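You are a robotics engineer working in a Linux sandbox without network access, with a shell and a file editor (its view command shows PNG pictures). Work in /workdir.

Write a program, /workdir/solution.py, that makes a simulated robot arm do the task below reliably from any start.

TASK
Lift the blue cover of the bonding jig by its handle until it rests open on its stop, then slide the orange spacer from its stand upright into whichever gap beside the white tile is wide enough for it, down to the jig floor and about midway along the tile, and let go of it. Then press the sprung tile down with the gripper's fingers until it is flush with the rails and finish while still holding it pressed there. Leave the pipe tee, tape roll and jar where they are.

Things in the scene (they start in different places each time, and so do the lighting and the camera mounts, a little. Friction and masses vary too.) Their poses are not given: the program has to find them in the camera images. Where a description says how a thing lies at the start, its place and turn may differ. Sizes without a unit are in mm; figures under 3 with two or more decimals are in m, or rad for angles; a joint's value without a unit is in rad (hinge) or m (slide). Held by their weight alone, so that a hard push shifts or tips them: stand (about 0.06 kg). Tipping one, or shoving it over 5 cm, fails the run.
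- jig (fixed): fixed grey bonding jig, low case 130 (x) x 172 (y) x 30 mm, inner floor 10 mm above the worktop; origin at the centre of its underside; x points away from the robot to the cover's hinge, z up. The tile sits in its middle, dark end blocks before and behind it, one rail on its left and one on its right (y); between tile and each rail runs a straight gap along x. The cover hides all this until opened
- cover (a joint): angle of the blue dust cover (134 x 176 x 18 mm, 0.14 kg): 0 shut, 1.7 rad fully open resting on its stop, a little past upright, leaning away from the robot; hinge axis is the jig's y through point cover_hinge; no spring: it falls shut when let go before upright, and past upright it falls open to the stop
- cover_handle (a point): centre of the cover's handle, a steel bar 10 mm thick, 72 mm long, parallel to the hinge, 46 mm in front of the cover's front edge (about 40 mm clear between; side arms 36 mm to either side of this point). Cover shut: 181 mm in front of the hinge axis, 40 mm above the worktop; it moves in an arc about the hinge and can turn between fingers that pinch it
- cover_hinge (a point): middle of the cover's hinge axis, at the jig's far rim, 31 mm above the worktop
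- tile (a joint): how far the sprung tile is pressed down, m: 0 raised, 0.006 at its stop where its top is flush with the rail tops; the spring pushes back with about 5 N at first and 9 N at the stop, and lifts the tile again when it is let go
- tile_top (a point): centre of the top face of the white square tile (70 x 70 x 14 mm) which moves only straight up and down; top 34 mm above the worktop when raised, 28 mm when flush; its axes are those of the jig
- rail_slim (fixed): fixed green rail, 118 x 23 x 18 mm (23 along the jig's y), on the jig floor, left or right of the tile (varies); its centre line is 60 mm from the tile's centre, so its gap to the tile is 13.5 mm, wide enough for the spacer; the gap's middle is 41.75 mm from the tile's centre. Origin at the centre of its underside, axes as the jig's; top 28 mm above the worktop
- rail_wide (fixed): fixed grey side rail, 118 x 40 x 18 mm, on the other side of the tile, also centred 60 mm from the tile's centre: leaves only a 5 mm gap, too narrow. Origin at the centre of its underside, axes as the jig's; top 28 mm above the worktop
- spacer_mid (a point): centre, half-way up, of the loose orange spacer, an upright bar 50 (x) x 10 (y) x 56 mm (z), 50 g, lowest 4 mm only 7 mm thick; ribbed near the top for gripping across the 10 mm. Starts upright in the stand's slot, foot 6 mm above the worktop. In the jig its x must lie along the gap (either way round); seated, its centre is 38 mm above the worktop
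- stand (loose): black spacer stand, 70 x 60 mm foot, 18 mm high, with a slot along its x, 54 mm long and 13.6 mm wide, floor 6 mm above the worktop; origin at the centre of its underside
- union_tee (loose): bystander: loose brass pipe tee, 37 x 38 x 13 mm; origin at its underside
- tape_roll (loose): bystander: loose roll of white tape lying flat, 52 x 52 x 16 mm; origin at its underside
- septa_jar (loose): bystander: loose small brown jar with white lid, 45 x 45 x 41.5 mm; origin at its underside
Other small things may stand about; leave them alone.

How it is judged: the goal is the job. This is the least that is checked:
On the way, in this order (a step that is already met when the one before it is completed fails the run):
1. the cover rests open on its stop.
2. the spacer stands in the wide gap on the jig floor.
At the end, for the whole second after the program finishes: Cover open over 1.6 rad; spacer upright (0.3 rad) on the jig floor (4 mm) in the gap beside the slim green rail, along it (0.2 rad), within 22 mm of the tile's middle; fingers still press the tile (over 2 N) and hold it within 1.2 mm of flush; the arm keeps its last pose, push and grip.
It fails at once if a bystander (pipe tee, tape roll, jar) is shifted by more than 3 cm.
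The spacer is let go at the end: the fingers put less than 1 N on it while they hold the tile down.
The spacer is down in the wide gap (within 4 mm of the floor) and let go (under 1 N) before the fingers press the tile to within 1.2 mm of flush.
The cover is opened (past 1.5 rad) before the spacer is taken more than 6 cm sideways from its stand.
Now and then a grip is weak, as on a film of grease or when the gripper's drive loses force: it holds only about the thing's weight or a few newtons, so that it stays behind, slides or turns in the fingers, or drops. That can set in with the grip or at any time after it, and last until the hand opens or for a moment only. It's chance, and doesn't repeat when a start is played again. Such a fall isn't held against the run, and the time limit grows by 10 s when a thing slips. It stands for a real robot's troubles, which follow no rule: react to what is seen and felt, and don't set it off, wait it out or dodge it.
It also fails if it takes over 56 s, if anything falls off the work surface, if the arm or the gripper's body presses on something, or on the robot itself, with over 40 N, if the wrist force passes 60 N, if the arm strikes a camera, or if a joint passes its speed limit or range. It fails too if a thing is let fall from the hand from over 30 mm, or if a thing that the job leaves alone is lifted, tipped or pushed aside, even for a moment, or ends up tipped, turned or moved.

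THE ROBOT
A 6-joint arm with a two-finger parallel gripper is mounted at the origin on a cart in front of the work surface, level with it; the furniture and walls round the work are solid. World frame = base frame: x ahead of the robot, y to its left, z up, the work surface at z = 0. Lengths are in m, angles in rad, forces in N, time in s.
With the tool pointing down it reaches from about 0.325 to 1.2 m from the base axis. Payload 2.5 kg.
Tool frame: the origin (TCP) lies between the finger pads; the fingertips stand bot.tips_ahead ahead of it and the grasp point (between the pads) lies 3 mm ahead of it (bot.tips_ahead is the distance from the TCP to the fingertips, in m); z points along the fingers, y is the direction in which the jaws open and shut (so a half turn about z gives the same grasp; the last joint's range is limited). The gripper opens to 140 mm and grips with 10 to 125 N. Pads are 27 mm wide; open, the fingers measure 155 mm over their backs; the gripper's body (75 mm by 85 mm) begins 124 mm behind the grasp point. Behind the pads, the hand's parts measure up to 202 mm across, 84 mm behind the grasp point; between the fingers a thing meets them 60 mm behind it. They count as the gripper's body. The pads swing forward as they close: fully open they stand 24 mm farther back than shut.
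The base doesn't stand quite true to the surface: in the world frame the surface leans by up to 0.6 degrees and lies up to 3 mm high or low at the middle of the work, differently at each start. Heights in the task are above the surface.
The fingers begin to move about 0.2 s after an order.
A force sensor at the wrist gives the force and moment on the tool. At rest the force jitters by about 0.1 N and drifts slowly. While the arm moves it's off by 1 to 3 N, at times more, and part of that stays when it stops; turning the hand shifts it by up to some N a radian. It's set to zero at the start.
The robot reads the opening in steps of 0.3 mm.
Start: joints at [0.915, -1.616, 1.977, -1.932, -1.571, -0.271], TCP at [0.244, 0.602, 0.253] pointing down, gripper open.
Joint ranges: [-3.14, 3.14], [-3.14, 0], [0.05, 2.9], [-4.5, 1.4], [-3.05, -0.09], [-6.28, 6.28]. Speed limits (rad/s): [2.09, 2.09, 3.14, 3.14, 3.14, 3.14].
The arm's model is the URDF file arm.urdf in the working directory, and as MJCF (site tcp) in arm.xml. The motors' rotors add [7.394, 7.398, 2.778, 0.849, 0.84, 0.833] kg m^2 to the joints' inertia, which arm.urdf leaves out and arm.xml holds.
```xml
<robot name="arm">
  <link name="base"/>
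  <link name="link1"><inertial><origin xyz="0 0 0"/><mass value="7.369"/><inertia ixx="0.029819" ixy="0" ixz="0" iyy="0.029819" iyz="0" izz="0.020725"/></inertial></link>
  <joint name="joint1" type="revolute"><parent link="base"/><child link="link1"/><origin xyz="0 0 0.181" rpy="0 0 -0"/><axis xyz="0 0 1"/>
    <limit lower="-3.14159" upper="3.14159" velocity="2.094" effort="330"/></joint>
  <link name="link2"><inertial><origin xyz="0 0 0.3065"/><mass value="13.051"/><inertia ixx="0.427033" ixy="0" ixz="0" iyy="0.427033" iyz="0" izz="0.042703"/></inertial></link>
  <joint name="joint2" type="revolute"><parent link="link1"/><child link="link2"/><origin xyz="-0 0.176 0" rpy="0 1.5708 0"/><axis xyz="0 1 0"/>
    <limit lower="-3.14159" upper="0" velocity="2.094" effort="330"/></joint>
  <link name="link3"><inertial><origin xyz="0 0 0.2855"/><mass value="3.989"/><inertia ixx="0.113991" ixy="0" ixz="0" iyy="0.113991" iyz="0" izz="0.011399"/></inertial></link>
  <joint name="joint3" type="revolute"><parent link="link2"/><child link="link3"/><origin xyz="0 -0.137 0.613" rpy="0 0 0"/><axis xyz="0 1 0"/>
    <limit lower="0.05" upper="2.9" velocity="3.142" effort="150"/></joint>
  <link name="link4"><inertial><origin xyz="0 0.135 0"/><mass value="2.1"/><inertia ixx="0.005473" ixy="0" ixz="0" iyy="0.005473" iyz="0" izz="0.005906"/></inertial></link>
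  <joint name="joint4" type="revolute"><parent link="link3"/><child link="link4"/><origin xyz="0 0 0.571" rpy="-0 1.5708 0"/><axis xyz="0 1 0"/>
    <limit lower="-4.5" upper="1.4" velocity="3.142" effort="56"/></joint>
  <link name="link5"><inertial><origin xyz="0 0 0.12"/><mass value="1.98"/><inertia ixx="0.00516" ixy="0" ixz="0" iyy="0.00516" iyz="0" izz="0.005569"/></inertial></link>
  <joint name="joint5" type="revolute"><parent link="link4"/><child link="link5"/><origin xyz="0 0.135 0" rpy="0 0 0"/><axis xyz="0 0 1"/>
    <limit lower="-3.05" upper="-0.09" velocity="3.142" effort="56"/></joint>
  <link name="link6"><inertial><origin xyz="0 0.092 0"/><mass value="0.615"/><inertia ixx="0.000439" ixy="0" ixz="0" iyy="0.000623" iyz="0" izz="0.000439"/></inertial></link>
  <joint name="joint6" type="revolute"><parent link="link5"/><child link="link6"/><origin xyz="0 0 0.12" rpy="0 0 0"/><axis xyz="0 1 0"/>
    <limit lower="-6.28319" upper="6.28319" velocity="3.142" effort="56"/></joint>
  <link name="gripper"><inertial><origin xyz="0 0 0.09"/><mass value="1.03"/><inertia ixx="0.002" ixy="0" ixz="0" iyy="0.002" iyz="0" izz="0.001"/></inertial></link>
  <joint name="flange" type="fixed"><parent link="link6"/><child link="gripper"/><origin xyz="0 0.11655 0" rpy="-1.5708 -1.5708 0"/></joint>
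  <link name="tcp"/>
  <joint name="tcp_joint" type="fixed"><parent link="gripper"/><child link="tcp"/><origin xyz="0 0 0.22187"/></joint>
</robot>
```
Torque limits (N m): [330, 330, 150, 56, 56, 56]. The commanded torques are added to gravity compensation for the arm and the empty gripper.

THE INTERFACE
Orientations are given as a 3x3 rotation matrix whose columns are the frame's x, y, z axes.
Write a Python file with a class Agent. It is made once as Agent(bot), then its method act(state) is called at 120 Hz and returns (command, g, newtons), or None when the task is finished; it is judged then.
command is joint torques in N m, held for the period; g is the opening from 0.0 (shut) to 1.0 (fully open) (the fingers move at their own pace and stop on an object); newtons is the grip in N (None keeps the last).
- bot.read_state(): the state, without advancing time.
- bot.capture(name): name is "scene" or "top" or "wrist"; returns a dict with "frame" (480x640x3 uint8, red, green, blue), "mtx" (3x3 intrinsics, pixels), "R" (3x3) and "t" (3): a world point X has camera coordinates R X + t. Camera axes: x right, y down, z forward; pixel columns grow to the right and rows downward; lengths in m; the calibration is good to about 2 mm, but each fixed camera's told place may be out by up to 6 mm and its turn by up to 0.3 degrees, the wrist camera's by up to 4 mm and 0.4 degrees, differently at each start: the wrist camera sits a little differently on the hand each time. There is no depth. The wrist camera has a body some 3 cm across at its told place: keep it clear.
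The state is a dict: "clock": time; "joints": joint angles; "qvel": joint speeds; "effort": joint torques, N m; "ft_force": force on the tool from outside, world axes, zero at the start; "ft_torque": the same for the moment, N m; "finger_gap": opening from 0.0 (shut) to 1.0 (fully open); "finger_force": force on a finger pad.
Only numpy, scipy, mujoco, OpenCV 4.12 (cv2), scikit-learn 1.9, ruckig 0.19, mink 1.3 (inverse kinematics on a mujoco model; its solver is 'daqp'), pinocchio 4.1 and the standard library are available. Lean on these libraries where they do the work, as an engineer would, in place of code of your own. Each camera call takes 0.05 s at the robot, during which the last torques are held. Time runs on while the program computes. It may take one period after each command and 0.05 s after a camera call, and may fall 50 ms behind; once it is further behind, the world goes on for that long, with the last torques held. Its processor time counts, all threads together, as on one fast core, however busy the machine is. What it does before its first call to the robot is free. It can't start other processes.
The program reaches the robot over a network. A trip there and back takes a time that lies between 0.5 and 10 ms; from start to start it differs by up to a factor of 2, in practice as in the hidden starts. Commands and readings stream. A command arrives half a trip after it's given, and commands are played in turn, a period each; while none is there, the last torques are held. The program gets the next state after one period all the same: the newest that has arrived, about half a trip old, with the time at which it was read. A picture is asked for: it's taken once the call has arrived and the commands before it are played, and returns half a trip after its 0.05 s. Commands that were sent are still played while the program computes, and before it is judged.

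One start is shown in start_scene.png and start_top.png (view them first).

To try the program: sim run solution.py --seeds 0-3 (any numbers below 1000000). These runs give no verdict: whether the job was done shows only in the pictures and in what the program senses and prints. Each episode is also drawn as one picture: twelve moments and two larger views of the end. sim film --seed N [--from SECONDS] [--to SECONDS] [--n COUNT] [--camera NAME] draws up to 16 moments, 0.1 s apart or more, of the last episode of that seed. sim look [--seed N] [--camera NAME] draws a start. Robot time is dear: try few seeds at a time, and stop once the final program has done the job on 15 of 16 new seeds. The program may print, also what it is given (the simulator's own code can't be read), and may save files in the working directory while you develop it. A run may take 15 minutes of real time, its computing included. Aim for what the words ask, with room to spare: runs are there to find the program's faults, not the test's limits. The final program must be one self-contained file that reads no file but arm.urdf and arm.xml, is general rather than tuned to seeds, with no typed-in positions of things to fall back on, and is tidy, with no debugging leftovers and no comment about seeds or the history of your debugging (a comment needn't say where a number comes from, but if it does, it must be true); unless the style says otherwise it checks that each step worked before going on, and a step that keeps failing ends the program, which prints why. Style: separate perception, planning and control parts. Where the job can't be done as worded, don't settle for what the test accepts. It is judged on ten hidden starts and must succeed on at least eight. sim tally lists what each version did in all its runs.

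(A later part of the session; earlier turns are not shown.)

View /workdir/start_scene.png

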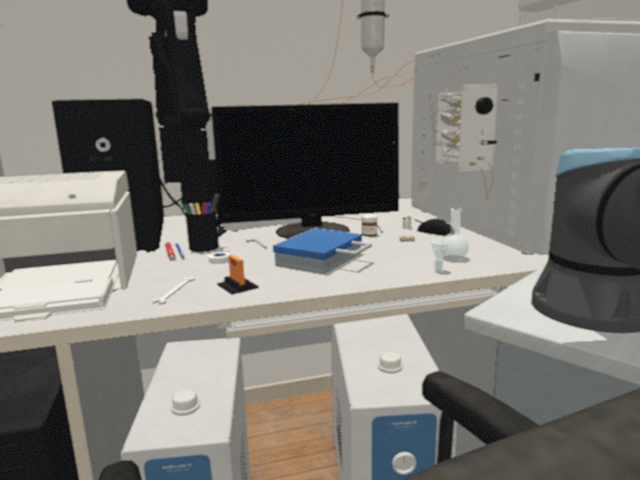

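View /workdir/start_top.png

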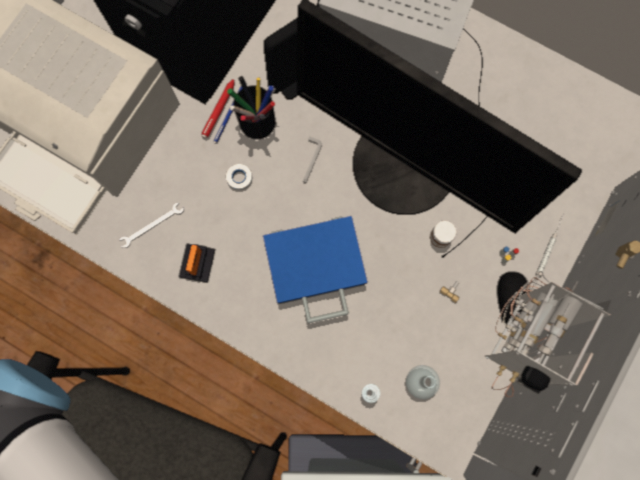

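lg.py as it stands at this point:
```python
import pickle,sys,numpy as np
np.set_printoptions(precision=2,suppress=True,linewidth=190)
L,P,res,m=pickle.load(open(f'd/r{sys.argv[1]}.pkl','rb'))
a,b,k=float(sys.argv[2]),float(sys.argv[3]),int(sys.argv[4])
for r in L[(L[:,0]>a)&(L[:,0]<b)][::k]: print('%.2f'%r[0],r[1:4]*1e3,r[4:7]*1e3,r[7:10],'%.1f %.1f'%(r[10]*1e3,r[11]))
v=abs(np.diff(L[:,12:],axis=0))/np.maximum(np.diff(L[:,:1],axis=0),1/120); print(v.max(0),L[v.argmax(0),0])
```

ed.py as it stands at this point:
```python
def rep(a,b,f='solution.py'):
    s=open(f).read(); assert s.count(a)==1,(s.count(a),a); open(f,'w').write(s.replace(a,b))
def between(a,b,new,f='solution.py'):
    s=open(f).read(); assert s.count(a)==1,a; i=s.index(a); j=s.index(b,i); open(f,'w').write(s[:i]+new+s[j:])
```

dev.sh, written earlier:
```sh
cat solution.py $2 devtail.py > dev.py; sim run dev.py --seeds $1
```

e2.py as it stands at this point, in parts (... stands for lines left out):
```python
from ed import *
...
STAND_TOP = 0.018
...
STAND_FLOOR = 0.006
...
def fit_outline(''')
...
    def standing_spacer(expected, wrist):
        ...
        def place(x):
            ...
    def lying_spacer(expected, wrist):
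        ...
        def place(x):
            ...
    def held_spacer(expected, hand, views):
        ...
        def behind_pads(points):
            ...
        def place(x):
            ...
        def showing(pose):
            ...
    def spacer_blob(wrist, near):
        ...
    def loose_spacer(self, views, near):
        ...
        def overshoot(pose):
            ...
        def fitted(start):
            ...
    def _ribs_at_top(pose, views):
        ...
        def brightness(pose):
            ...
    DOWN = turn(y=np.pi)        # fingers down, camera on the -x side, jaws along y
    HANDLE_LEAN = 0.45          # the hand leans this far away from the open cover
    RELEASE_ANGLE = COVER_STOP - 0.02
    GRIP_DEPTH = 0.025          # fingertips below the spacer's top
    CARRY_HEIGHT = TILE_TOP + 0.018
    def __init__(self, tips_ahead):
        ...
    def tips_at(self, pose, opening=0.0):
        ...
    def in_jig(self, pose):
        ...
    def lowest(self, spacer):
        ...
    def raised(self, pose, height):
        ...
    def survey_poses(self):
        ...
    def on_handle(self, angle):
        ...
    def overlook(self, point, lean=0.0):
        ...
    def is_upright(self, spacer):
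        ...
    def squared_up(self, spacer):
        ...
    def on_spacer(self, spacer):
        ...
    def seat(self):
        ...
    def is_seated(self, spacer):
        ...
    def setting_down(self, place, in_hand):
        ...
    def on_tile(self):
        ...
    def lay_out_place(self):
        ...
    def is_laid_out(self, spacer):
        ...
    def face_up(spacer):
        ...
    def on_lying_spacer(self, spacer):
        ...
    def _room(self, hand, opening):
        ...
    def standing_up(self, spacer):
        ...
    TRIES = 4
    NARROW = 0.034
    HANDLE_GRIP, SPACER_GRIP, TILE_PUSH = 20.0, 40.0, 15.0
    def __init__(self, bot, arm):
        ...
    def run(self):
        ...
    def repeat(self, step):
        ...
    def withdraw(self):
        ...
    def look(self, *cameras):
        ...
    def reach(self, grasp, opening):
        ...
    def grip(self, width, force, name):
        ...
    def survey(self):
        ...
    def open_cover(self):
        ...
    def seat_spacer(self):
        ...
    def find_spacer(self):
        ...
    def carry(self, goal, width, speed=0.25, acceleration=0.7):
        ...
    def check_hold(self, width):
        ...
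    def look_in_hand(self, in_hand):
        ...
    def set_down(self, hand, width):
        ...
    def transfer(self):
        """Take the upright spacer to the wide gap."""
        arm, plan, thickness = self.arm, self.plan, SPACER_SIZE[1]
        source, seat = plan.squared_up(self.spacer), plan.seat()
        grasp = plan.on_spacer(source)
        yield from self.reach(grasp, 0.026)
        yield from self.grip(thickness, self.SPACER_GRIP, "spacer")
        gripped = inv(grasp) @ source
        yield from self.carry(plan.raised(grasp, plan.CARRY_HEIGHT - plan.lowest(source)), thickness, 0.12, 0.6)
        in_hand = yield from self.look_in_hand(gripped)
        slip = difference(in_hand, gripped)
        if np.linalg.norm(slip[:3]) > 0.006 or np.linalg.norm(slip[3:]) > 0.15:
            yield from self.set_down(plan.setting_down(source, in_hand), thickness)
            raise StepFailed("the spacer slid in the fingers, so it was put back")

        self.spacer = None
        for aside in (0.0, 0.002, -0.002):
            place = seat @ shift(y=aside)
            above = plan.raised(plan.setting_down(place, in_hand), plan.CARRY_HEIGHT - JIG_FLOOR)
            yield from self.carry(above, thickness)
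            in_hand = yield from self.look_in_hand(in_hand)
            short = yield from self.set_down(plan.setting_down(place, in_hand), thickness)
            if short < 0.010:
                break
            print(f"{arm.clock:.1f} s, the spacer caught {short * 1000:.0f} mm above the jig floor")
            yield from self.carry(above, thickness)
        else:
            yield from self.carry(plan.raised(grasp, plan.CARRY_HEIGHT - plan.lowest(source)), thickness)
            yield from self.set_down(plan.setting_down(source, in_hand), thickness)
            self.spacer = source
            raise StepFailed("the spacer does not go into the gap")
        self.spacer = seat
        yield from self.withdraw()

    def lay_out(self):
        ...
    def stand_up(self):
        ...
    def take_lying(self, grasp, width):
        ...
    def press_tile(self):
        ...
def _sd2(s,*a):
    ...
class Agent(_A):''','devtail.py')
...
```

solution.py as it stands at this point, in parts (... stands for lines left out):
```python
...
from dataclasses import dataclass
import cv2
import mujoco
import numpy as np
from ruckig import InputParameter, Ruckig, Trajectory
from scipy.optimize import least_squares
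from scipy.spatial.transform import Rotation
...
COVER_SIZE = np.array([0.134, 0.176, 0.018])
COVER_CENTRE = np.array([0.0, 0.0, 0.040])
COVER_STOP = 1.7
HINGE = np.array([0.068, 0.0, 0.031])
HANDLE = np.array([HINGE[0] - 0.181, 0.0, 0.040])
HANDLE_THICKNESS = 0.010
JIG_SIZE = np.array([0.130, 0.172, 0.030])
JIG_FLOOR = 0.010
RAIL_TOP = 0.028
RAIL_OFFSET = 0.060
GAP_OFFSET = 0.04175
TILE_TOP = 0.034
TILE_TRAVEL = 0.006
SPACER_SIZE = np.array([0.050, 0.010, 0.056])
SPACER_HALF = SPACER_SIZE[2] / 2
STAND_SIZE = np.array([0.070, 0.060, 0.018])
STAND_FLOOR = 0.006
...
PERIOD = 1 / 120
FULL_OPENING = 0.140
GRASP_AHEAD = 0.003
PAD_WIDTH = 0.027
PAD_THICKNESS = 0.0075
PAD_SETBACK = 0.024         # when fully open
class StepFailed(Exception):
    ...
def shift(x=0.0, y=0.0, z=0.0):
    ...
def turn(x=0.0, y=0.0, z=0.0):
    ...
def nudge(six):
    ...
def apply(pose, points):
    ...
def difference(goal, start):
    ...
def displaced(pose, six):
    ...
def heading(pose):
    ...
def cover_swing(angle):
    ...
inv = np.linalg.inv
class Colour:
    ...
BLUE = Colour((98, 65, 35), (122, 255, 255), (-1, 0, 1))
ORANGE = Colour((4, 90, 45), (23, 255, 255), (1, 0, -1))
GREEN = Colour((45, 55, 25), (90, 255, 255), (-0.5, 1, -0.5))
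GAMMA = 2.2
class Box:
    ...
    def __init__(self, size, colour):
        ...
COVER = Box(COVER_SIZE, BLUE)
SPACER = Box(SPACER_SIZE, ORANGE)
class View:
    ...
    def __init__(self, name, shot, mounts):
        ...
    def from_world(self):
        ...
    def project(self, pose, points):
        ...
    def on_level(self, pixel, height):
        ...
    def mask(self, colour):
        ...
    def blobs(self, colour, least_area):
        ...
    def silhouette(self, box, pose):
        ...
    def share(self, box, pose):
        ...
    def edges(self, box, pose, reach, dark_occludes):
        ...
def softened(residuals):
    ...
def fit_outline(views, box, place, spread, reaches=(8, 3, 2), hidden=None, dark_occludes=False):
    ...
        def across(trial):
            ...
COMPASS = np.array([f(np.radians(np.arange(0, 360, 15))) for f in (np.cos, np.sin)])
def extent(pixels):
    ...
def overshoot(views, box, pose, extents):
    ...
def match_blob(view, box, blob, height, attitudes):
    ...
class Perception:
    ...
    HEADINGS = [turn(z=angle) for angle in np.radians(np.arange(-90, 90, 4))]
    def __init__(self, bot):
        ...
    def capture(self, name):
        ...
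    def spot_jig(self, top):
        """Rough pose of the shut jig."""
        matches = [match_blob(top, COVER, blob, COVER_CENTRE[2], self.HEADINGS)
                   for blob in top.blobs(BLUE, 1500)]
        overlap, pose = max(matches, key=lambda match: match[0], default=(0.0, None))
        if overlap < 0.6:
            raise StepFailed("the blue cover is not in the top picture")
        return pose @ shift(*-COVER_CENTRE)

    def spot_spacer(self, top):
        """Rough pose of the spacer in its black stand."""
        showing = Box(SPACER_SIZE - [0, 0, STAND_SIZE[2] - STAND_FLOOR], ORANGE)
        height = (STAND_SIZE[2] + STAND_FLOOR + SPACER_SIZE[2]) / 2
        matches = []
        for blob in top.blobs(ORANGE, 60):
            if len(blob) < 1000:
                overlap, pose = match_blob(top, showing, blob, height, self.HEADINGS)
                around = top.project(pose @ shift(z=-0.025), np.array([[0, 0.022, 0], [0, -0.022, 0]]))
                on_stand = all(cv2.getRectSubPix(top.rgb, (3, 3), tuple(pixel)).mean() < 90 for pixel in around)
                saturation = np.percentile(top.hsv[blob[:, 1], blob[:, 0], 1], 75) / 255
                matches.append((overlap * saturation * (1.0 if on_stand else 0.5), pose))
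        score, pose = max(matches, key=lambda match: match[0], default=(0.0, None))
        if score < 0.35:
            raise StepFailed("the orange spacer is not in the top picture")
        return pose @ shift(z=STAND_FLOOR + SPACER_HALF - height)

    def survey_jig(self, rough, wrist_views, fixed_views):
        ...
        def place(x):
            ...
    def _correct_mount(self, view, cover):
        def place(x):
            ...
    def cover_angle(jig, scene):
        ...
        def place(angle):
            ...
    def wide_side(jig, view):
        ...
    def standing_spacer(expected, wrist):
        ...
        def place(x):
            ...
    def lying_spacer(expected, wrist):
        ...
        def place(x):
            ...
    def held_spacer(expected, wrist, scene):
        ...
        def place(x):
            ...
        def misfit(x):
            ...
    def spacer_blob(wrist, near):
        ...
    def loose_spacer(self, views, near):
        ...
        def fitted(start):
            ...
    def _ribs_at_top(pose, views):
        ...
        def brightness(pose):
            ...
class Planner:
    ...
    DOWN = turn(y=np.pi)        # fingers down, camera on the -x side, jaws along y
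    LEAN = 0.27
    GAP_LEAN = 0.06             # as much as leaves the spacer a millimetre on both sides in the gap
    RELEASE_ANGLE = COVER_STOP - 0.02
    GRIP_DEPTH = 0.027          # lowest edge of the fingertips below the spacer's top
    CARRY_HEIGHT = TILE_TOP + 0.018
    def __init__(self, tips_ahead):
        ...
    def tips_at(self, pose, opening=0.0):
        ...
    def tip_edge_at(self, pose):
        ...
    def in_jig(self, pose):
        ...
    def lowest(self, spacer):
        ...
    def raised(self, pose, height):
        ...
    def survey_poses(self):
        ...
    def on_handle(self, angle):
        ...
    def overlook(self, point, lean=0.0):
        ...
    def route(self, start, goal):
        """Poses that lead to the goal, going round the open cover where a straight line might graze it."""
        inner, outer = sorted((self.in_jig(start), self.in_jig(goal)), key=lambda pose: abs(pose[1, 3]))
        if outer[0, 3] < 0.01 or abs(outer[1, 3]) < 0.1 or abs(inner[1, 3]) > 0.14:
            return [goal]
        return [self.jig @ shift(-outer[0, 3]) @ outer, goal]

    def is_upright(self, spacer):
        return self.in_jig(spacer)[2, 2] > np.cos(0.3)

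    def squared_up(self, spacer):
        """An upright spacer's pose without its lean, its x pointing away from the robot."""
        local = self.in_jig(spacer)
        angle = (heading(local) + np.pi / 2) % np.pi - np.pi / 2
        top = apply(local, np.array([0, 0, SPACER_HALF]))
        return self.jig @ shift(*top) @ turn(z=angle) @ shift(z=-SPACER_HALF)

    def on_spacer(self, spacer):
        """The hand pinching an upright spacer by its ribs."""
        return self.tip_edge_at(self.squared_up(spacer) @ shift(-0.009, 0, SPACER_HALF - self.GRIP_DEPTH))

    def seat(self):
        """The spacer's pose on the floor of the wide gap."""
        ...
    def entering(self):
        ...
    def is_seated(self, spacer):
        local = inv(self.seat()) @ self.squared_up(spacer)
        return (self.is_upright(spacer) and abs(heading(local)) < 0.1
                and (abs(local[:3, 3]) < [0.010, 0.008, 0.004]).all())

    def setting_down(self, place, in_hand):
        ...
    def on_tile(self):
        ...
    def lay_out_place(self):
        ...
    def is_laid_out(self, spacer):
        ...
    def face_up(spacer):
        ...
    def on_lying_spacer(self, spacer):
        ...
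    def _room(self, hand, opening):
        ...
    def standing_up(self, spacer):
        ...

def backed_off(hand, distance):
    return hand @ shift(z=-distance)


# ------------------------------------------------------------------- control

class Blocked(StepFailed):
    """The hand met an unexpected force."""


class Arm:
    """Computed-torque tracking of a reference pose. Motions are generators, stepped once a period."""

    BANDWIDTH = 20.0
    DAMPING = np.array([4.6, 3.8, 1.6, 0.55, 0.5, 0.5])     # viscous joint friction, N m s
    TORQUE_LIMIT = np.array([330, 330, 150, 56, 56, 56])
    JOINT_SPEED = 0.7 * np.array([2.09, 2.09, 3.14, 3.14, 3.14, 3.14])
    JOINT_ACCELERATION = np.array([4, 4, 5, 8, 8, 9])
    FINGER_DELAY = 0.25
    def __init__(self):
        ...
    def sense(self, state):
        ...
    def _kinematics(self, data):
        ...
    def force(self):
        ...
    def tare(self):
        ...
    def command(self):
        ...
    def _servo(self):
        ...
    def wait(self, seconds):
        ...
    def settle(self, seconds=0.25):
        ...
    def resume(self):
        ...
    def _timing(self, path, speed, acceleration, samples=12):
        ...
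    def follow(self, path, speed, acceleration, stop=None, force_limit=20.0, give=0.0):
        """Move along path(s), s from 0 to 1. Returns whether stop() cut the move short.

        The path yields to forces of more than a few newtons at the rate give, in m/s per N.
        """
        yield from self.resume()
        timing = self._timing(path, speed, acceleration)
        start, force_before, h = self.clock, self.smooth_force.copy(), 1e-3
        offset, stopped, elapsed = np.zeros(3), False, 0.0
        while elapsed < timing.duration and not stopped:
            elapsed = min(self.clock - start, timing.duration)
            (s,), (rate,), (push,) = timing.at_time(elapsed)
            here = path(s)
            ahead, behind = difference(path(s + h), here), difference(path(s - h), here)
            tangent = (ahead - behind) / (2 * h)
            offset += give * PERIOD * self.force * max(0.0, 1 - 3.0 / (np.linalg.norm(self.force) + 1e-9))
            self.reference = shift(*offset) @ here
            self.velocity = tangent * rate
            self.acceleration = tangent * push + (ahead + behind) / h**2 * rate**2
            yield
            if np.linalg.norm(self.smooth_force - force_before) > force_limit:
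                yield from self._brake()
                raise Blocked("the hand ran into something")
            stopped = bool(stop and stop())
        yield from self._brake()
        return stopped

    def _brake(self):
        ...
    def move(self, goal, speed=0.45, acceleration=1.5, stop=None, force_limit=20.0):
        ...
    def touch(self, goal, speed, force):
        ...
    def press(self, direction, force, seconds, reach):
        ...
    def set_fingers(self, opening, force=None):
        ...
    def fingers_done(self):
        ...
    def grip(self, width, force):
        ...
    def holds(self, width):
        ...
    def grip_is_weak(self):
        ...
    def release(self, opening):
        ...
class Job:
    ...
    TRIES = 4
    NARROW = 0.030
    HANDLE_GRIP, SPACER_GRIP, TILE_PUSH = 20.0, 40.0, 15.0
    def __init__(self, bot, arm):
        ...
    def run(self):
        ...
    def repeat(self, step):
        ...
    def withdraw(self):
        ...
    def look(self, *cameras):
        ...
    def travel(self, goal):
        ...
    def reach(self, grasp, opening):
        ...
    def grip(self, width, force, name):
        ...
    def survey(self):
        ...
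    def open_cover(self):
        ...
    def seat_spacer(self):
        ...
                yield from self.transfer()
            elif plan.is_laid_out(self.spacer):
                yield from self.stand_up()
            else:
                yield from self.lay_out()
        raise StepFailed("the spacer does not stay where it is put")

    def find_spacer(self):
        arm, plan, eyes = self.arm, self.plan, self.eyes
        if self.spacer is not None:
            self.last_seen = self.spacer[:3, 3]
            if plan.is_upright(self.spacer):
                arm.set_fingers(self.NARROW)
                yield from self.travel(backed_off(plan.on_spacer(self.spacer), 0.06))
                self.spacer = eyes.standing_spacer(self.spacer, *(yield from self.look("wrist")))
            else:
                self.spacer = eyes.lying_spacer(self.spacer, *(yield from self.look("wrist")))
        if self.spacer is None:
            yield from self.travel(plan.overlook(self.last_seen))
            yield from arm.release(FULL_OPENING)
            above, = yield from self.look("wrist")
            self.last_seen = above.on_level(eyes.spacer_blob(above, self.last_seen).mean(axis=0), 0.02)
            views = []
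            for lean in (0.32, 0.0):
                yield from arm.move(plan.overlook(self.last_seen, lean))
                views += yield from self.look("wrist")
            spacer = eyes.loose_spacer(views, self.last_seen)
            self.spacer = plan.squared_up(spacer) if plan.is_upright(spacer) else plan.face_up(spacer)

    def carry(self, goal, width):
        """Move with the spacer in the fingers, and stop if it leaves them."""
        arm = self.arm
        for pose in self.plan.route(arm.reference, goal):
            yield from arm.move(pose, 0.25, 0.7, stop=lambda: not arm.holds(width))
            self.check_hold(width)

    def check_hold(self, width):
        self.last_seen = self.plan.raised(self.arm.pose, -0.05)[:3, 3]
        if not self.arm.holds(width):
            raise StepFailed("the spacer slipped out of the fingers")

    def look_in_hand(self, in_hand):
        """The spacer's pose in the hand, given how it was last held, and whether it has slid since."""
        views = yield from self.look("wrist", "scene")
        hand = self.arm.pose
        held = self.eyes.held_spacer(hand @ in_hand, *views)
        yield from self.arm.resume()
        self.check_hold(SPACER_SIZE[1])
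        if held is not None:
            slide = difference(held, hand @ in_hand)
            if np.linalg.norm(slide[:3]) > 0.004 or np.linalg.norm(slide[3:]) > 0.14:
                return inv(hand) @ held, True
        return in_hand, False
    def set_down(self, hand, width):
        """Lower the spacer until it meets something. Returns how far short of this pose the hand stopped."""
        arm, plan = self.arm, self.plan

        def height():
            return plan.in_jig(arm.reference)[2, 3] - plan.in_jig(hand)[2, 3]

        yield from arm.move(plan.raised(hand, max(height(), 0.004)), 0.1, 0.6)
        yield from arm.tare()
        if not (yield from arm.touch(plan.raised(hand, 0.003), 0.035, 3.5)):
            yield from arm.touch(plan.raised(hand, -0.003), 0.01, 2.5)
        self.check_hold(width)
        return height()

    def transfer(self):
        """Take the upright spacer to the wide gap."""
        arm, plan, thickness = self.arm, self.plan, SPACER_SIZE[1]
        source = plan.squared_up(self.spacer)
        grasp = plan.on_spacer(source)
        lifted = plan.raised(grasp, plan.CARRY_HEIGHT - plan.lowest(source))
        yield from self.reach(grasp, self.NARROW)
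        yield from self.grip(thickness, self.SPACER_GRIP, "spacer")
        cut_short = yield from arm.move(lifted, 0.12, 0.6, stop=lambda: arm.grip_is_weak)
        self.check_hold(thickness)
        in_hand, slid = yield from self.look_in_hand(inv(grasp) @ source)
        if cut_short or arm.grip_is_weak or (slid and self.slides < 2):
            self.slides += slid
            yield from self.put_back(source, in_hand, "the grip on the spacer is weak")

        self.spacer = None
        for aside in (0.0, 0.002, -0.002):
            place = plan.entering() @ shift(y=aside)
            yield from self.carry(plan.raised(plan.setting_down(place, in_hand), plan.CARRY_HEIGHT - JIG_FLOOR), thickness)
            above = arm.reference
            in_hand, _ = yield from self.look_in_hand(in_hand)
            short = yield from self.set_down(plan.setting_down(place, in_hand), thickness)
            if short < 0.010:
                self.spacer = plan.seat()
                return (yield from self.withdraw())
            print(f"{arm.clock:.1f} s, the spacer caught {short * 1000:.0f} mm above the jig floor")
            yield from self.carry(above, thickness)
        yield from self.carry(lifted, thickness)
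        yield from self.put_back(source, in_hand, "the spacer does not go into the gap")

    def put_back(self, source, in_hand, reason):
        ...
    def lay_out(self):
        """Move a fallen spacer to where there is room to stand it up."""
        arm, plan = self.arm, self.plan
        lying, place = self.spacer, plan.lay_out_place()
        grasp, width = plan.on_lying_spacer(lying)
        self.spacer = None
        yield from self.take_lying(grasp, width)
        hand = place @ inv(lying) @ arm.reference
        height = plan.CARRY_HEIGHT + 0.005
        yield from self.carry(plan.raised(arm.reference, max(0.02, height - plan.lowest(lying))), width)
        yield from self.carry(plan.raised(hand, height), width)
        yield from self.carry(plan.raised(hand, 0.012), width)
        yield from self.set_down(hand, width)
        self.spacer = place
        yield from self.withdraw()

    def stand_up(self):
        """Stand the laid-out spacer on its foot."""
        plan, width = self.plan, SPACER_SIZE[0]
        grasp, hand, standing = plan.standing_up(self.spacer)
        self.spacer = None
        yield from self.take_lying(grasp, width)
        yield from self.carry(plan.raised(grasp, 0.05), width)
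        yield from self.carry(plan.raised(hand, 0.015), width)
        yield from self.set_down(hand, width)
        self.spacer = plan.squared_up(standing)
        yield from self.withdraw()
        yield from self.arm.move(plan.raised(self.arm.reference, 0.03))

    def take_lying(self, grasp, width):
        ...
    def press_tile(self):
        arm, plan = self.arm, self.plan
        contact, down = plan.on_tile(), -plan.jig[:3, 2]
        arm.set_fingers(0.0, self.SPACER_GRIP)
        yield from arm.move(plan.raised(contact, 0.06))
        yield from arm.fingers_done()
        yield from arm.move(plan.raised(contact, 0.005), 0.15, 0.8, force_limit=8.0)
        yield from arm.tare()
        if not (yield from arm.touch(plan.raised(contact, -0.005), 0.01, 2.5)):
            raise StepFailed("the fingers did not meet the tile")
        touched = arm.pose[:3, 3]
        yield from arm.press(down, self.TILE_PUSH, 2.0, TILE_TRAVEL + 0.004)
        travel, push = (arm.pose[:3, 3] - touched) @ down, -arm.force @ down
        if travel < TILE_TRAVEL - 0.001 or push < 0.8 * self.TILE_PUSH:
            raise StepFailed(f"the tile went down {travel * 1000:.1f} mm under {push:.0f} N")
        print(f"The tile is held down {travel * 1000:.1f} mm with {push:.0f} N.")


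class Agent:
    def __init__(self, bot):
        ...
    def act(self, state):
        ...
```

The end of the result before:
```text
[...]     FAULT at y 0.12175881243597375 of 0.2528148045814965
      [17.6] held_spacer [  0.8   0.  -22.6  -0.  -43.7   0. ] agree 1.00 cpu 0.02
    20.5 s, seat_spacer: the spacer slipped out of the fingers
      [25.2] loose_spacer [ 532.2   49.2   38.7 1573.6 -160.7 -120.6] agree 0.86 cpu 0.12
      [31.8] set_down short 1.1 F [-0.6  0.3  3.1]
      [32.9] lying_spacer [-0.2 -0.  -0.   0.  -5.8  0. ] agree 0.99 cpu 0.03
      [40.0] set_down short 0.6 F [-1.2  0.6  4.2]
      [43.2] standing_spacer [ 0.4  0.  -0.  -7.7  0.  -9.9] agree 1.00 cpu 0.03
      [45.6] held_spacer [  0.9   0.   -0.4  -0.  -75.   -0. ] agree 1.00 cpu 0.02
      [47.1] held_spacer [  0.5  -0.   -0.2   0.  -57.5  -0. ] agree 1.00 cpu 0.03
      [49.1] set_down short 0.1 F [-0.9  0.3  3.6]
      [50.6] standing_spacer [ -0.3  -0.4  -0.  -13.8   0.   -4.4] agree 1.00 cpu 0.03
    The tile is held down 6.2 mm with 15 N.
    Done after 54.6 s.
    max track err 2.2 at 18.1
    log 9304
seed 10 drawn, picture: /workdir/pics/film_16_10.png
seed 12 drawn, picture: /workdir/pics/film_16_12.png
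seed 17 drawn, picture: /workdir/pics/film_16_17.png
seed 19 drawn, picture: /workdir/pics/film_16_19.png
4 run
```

```bash
cd /workdir; sim film --seed 19 --from 17 --to 45 --n 16; python lg.py 9304 17.0 21 10
```

View /workdir/pics/film_16_19.png

```text
picture: /workdir/pics/part_0_19.png
17.01 [544.94 146.68 105.43] [-0.01 -0.01 -0.01] [-1.26 -0.1  -1.42] 8.3 39.7
17.09 [541.45 126.15 105.36] [-0.01 -0.03 -0.  ] [-1.67  0.17 -2.04] 8.3 39.7
17.18 [537.96 105.59 105.29] [ 0.   -0.01  0.01] [-0.44  0.67 -1.41] 8.3 39.7
17.26 [534.58  85.18 105.3 ] [ 0.1   1.05 -0.06] [ -3.5  -15.87   0.28] 15.3 0.0
17.34 [534.09  81.57 105.41] [-0.11  0.53 -0.18] [-1.12 -0.55 -0.64] 11.4 0.0
17.43 [534.09  82.18 105.34] [-0.11 -0.09 -0.11] [-1.35 -0.02 -1.07] 5.5 38.8
17.51 [534.1   82.44 105.29] [-0.12 -0.35 -0.06] [-0.93 -0.26 -0.65] 5.5 38.9
17.59 [534.1   82.41 105.29] [-0.12 -0.32 -0.06] [-0.92 -0.32 -0.75] 5.5 38.9
17.78 [534.08  82.24 105.29] [-0.11 -0.25 -0.06] [-0.9   0.17 -0.47] 5.5 38.9
17.87 [533.85  80.43 105.36] [-0.18 -0.28 -0.13] [-1.43  2.27  0.86] 5.5 39.3
17.95 [533.32  75.38 105.63] [-0.51 -0.82 -0.42] [-1.58  4.35  4.07] 5.5 40.9
18.03 [532.39  68.35 105.74] [-0.8  -1.74 -0.55] [0.57 6.36 3.81] 5.5 40.5
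18.12 [531.17  59.78 105.74] [-0.86 -1.41 -0.57] [-3.94 -3.62 11.98] 1.8 8.8
18.20 [528.93  49.68 105.12] [0.11 0.46 0.03] [-0.42 -0.62 -0.57] 0.0 0.0
18.28 [527.1   40.82 104.68] [0.67 1.09 0.45] [-1.54 -0.25 -0.81] 0.0 0.0
18.37 [525.85  32.72 104.66] [0.65 0.94 0.44] [-0.5  -0.81 -0.65] 0.0 0.0
18.45 [524.76  24.81 104.77] [0.47 0.62 0.32] [-0.42 -0.13 -0.76] 0.0 0.0
18.53 [523.64  16.88 104.85] [0.32 0.33 0.21] [-1.4  -0.97 -0.54] 0.0 0.0
18.62 [522.5    8.79 104.93] [0.18 0.18 0.11] [-0.27 -1.47 -0.73] 0.0 0.0
18.70 [521.34   0.87 104.94] [0.11 0.09 0.08] [-1.21 -0.96  0.01] 0.0 0.0
18.78 [520.51  -4.87 104.98] [0.04 0.06 0.03] [-1.51 -0.78 -0.98] 0.0 0.0
18.87 [520.24  -6.8  105.  ] [-0.   -0.04 -0.  ] [-0.94 -0.46 -0.4 ] 0.0 0.0
18.95 [520.22  -6.89 104.99] [ 0.   -0.08  0.01] [-1.02 -0.34 -0.4 ] 0.0 0.0
19.03 [520.22  -6.96 105.01] [-0.   -0.01 -0.01] [-0.76 -0.31 -0.49] 0.0 0.0
19.12 [520.22  -6.98 104.98] [ 0.    0.01 -0.02] [-0.82 -0.3  -0.14] 0.0 0.0
19.20 [520.23  -6.98 103.95] [-0.01  0.01 -0.03] [-0.43 -0.14  0.15] 0.0 0.0
19.28 [520.23  -6.98 101.25] [0.01 0.01 0.05] [-0.47  0.05 -0.85] 0.0 0.0
19.37 [520.25  -6.96  98.35] [0.   0.   0.03] [-1.25 -0.04 -0.22] 0.0 0.0
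19.45 [520.26  -6.95  95.47] [-0. -0. -0.] [-1.24 -0.33  0.06] 0.0 0.0
19.53 [520.27  -6.95  92.56] [-0. -0. -0.] [-0.71 -0.28 -0.79] 0.0 0.0
19.62 [520.29  -6.95  89.85] [-0.    0.01  0.01] [-0.83  0.12 -0.26] 0.0 0.0
19.70 [520.29  -6.94  88.69] [ 0.  0. -0.] [-0.68 -0.31 -0.78] 0.0 0.0
19.78 [520.28  -6.93  88.66] [ 0.01 -0.01 -0.03] [-0.84 -0.4  -0.37] 0.0 0.0
19.87 [520.28  -6.94  88.27] [ 0.01  0.   -0.02] [-0.8  -0.84 -0.09] 0.0 0.0
19.95 [520.27  -6.92  87.4 ] [ 0.02 -0.02  0.03] [-0.75 -0.56 -0.18] 0.0 0.0
20.03 [520.29  -6.93  86.58] [ 0.01 -0.01  0.02] [-0.97 -0.47 -0.21] 0.0 0.0
20.12 [520.31  -6.94  85.76] [-0.01  0.    0.01] [-0.85 -0.12 -0.8 ] 0.0 0.0
20.20 [520.31  -6.94  84.94] [-0.01  0.   -0.  ] [-0.35 -0.24 -0.44] 0.0 0.0
20.28 [520.32  -6.95  84.11] [-0.01  0.02 -0.01] [-0.9  -0.21 -0.26] 0.0 0.0
20.37 [520.32  -6.94  83.29] [-0.01  0.01 -0.01] [-0.92  0.07 -0.27] 0.0 0.0
20.45 [520.31  -6.91  82.64] [ 0.01 -0.02  0.02] [-0.78 -0.1  -0.63] 0.0 0.0
20.53 [520.32  -6.92  82.66] [-0.01 -0.   -0.03] [-0.78 -0.19 -0.51] 0.0 0.0
20.62 [520.31  -6.94  82.63] [ 0.    0.01 -0.  ] [-0.75 -0.05 -0.41] 0.0 0.0
20.70 [520.33  -6.94  82.64] [-0.02  0.01 -0.01] [-0.88 -0.19 -0.53] 0.0 0.0
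20.78 [520.31  -6.92  82.61] [ 0.01 -0.01  0.03] [-0.64 -0.25 -0.38] 15.3 0.0
20.87 [520.19  -6.88  83.03] [ 0.02 -0.    0.08] [-0.69 -0.01 -1.43] 16.0 0.0
20.95 [519.1   -6.4   87.98] [0.02 0.   0.08] [-0.66 -0.4  -2.41] 16.0 0.0
[1.14 0.62 0.68 1.12 1.07 2.2 ] [23.47 42.54  2.57 21.67 24.55 37.87]
```

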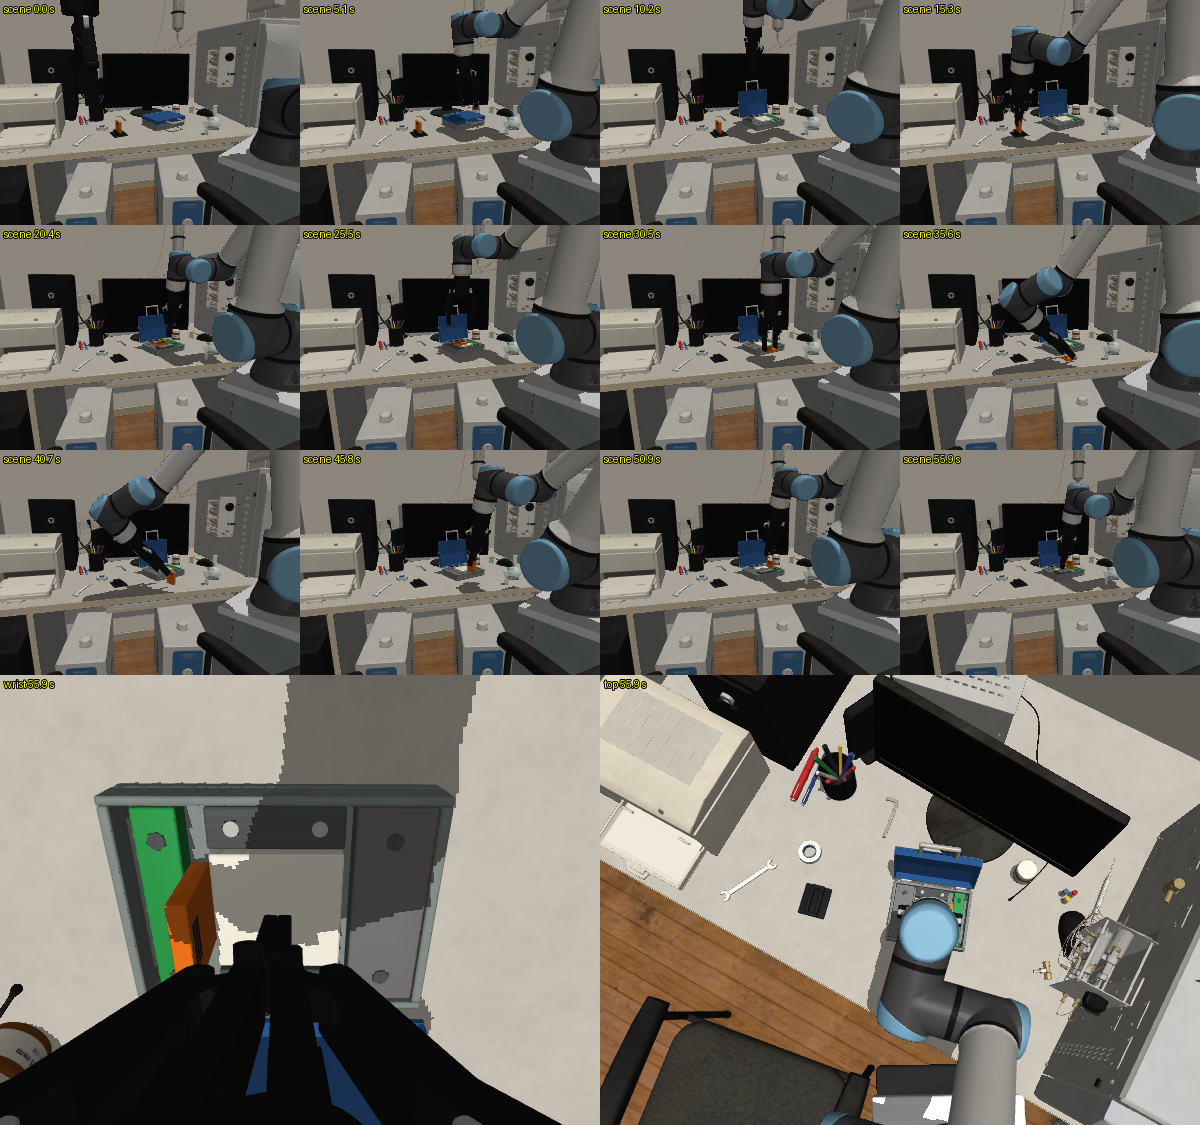

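```bash
cd /workdir; cat > e7.py <<'E'
from ed import *
rep('''    def is_upright(self, spacer):
        return self.in_jig(spacer)[2, 2] > np.cos(0.3)
''','''    def is_upright(self, spacer):
        """Whether it stands well enough to be pinched by its ribs; it may be tipped along its length."""
        up = self.in_jig(spacer)[2]
        return abs(up[1]) < 0.3 and up[2] > 0.75
''')
rep('''    def on_spacer(self''','''    def pinched(self, spacer):
        """An upright spacer's pose once the pads have straightened it."""
        square = self.squared_up(spacer)
        tipped = np.arcsin(spacer[:3, 2] @ square[:3, 0])
        return square @ shift(z=SPACER_HALF) @ turn(y=tipped) @ shift(z=-SPACER_HALF)

    def on_spacer(self''')
rep("        return (self.is_upright(spacer) and abs(heading","        return (self.in_jig(spacer)[2, 2] > np.cos(0.2) and abs(heading")
rep('''            spacer = eyes.loose_spacer(views, self.last_seen)
            self.spacer = plan.squared_up(spacer) if plan.is_upright(spacer) else plan.face_up(spacer)
''','''            along, aside, _ = apply(inv(plan.seat()), self.last_seen)
            if abs(aside) < 0.015 and abs(along) < 0.04:
                self.spacer = eyes.standing_spacer(plan.seat() @ shift(along), views[-1])
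            if self.spacer is None:
                self.spacer = eyes.loose_spacer(views, self.last_seen)
''')
between("    def find_spacer","            self.last_seen = above",'''    def find_spacer(self):
        """Confirm that the spacer is where it should be, or else search for it."""
        arm, plan, eyes = self.arm, self.plan, self.eyes
        if self.spacer is not None:
            self.last_seen = self.spacer[:3, 3]
            if plan.is_upright(self.spacer):
                arm.set_fingers(self.NARROW)
                yield from self.travel(backed_off(plan.on_spacer(self.spacer), 0.06))
                self.spacer = eyes.standing_spacer(self.spacer, *(yield from self.look("wrist")))
            else:
                self.spacer = eyes.lying_spacer(self.spacer, *(yield from self.look("wrist")))
        if self.spacer is None:
            yield from self.search_spacer()

    def search_spacer(self):
        arm, plan, eyes = self.arm, self.plan, self.eyes
        yield from self.travel(plan.overlook(self.last_seen))
        yield from arm.release(FULL_OPENING)
        above, = yield from self.look("wrist")
@@''')
s=open('solution.py').read(); i=s.index('@@'); j=s.index('    def carry(self')
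s=s[:i]+'\n'.join(l[4:] for l in s[i+2:j].split('\n'))+s[j:]; open('solution.py','w').write(s)
rep("lying, place = self.spacer, plan","lying, place = plan.face_up(self.spacer), plan")
rep("plan.standing_up(self.spacer)","plan.standing_up(plan.face_up(self.spacer))")
between("    def carry(self","    def check_hold",'''    def carry(self, goal, width):
        """Move with the spacer in the fingers. If that fails, it is lowered before the fingers open."""
        arm, plan = self.arm, self.plan
        try:
            for pose in plan.route(arm.reference, goal):
                if (yield from arm.move(pose, 0.25, 0.7, stop=lambda: not arm.holds(width))):
                    yield from arm.wait(0.2)
                    self.check_hold(width)
                    # It slid, but the fingers still have it: make room for it to hang lower.
                    goal = plan.raised(goal, 0.02)
                    yield from arm.move(plan.raised(arm.reference, 0.02), 0.1, 0.5)
                    return (yield from self.carry(goal, width))
        except StepFailed:
            if arm.holds(width):
                yield from arm.tare()
                yield from arm.touch(plan.raised(arm.reference, -0.08), 0.04, 3.5)
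            raise

''')
rep("        yield from arm.move(plan.raised(hand, max(height()","        self.check_hold(width)\n        yield from arm.move(plan.raised(hand, max(height()")
rep('''        source = plan.squared_up(self.spacer)
        grasp = plan.on_spacer(source)
        lifted = plan.raised(grasp, plan.CARRY_HEIGHT - plan.lowest(source))
''','''        spacer = plan.pinched(self.spacer)
        source = plan.squared_up(spacer)
        grasp = plan.on_spacer(source)
        lifted = plan.raised(grasp, max(0.02, plan.CARRY_HEIGHT - plan.lowest(spacer)))
''')
rep("self.look_in_hand(inv(grasp) @ source)","self.look_in_hand(inv(grasp) @ spacer)")
rep('''            yield from self.carry(plan.raised(plan.setting_down(place, in_hand), plan.CARRY_HEIGHT - JIG_FLOOR), thickness)
            above = arm.reference
''','''            above = plan.raised(plan.setting_down(place, in_hand), plan.CARRY_HEIGHT - JIG_FLOOR)
            yield from self.carry(above, thickness)
''')
rep("arm.press(down, self.TILE_PUSH, 2.0,","arm.press(down, self.TILE_PUSH, 1.6,")
rep('''class Blocked(StepFailed):
    """The hand met an unexpected force."""


''','')
rep("raise Blocked(","raise StepFailed(")
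E
python e7.py
cat > fault.py <<'E'

_J=Job.__init__; _F={}
def _ji(s,*a): _J(s,*a); _F['job']=s
Job.__init__=_ji
_cmd=Arm.command
def _cmd2(s):
    t,g,f=_cmd(s); j=_F['job']
    if j.plan.stand is not None and 't' not in _F:
        p=j.plan.in_jig(s.pose)[:3,3]; y0=j.plan.in_jig(j.plan.stand)[1,3]; held=s.pad_force>15
        mode=MODES[int(np.argmin([abs(j.plan.jig[1,3]-m[0]) for m in MODES]))][1]
        if mode=='cover': go=held and p[2]>.1
        elif mode=='stand': go=held and j.plan.side and p[2]>.085
        elif mode=='gap': go=held and j.plan.side and abs(p[1]-j.plan.side*.042)<.008
        else: go=held and j.plan.side and p[1]<mode
        if go: _F['t']=s.clock; print('FAULT',mode,p)
    if 't' in _F and s.clock<_F['t']+.25 and g==0: g=0.11
    return t,g,f
Arm.command=_cmd2
MODES=[(.165,'cover'),(-.008,'stand'),(.1,'gap'),(.05,.165)]
E
sh dev.sh 13,20,27,34 fault.py
```

```text
seed 13: ran (32.51 s, 0.09 s of it while the program computed)
  peaks (forces smoothed over 0.04 s; joint_speed as a share of its limit): {'wrist_N': 32.8, 'joint_speed': 0.7}
  printed:
      [4.4] survey_jig [535.2 163.1   0.2   0.4   5.9 -81.3] agree 0.97 cpu 0.24
      [4.4] spot_spacer [519.8 345.4  34.    0.    0.   34.9] agree 0.97 cpu 0.02
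    FAULT cover [-0.1003  0.0007  0.1011]
    7.6 s, the handle slipped out of the fingers
      [10.6] cover_angle -0.0001364645970854245 agree 0.95 cpu 0.02
    10.6 s, open_cover: the cover is at -0.00 rad, not on its stop
      [19.4] cover_angle 1.6953681030537726 agree 0.86 cpu 0.02
      [19.4] wide_side 1 agree 0.86 cpu 0.00
      [20.6] standing_spacer [  1.7  -0.2  -0.    3.   -0.  -23.7] agree 1.00 cpu 0.04
      [23.0] held_spacer [  0.2  -0.    0.2  -0.  -22.8  -0. ] agree 1.00 cpu 0.03
      [24.5] held_spacer [  0.6  -0.    0.1  -0.  -61.7   0. ] agree 1.00 cpu 0.03
      [26.4] set_down short -0.2 F [-1.1 -0.1  3.7]
      [27.6] standing_spacer [ 0.  -0.3 -0.  -5.9  0.  -0.7] agree 1.00 cpu 0.03
    The tile is held down 6.1 mm with 15 N.
    Done after 31.2 s.
    max track err 3.4 at 7.8
    log 10748
seed 20: stopped at 27.25 s: the arm or the gripper's body pressed on something with over 40 N (gripper body/arm wrist3 on cover_c7) (27.25 s, 0.05 s of it while the program computed)
  peaks (forces smoothed over 0.04 s; joint_speed as a share of its limit): {'wrist_N': 79.98, 'joint_speed': 0.7}
  printed:
      [4.8] survey_jig [536.5 -24.2   1.  -11.   -6.9  40.3] agree 0.96 cpu 0.17
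      [4.8] spot_spacer [502.6 217.6  34.    0.    0.  384. ] agree 0.96 cpu 0.02
      [12.4] cover_angle 1.693504832223506 agree 0.89 cpu 0.02
      [12.4] wide_side -1 agree 0.89 cpu 0.00
      [13.8] standing_spacer [ 2.2 -1.2 -0.   4.3  0.2 73. ] agree 1.00 cpu 0.03
      [15.7] held_spacer [ -0.5  -0.   -2.2  -0.  -31.9  -0. ] agree 1.00 cpu 0.02
      [17.2] set_down short -3.0 F [-0.1 -0.2  0.5]
    17.2 s, seat_spacer: the grip on the spacer is weak, so it was put back
      [18.6] standing_spacer [-0.9 -0.5 -0.   3.6  0.   7.5] agree 1.00 cpu 0.03
    FAULT stand [-0.0236  0.2401  0.0855]
      [20.9] held_spacer None agree 1.00 cpu 0.00
    21.0 s, seat_spacer: the spacer slipped out of the fingers
      [22.6] standing_spacer None agree 0.93 cpu 0.04
      [26.4] loose_spacer [  498.3   228.4    32.8   200.1  -745.4 -2592.4] agree 0.96 cpu 0.09
seed 27: ran (33.87 s)
  peaks (forces smoothed over 0.04 s; joint_speed as a share of its limit): {'wrist_N': 20.92, 'joint_speed': 0.7}
  printed:
      [4.6] survey_jig [533.5  81.7   1.7   2.1  -5.5 -50.7] agree 0.98 cpu 0.17
      [4.6] spot_spacer [552.4 251.5  34.    0.    0.  244.3] agree 0.98 cpu 0.02
      [12.2] cover_angle 1.7014834727948067 agree 0.97 cpu 0.02
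      [12.2] wide_side 1 agree 0.97 cpu 0.00
      [13.3] standing_spacer [ 1.9 -0.6 -0.  -2.9  0.  -2.6] agree 1.00 cpu 0.04
      [15.7] held_spacer [  0.2  -0.   -0.1  -0.  -38.   -0. ] agree 1.00 cpu 0.02
    FAULT gap [-0.0017  0.0499  0.1058]
      [17.5] held_spacer [ -9.    0.  -34.7   0.  165.9  -0. ] agree 1.00 cpu 0.02
    17.7 s, seat_spacer: the spacer slipped out of the fingers
      [22.3] standing_spacer [-6.3 -0.7 -0.  -1.5 -0.   1.4] agree 1.00 cpu 0.04
      [25.1] held_spacer [  0.6   0.   -0.5   0.  -54.6  -0. ] agree 1.00 cpu 0.03
      [25.9] held_spacer [  0.5   0.    0.2   0.  -43.6  -0. ] agree 1.00 cpu 0.02
      [27.9] set_down short 0.1 F [-0.9  0.3  3.8]
      [29.0] standing_spacer [ 0.2 -0.4 -0.  -8.5  0.  -3.7] agree 1.00 cpu 0.03
    The tile is held down 6.1 mm with 15 N.
    Done after 32.6 s.
    max track err 1.8 at 7.4
    log 10775
seed 34: ran (24.67 s)
  peaks (forces smoothed over 0.04 s; joint_speed as a share of its limit): {'wrist_N': 57.38, 'joint_speed': 0.7}
  printed:
      [4.7] survey_jig [550.9  48.2  -3.6   0.9   1.2  91.3] agree 0.96 cpu 0.09
      [4.7] spot_spacer [478.4 298.6  34.    0.    0.  453.8] agree 0.96 cpu 0.01
      [12.2] cover_angle 1.6891620182205045 agree 0.95 cpu 0.02
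      [12.2] wide_side -1 agree 0.95 cpu 0.00
      [13.6] standing_spacer [  1.9   0.2  -0.    4.5  -0.1 -29.4] agree 1.00 cpu 0.04
      [16.1] held_spacer [  0.1  -0.    0.2   0.  -43.7   0. ] agree 1.00 cpu 0.03
    FAULT 0.165 [-0.0347  0.1649  0.1058]
    17.4 s, seat_spacer: the spacer slipped out of the fingers
      [22.0] loose_spacer [563.7 151.2  21.5 -20.9  97.9 221.7] agree 0.73 cpu 0.14
    23.3 s, seat_spacer: the hand ran into something
    Giving up: the hand ran into something
    max track err 1.8 at 7.4
    log 10601
seed 13 drawn, picture: /workdir/pics/film_20_13.png
seed 20 drawn, picture: /workdir/pics/film_20_20.png
seed 27 drawn, picture: /workdir/pics/film_20_27.png
seed 34 drawn, picture: /workdir/pics/film_20_34.png
4 run
```

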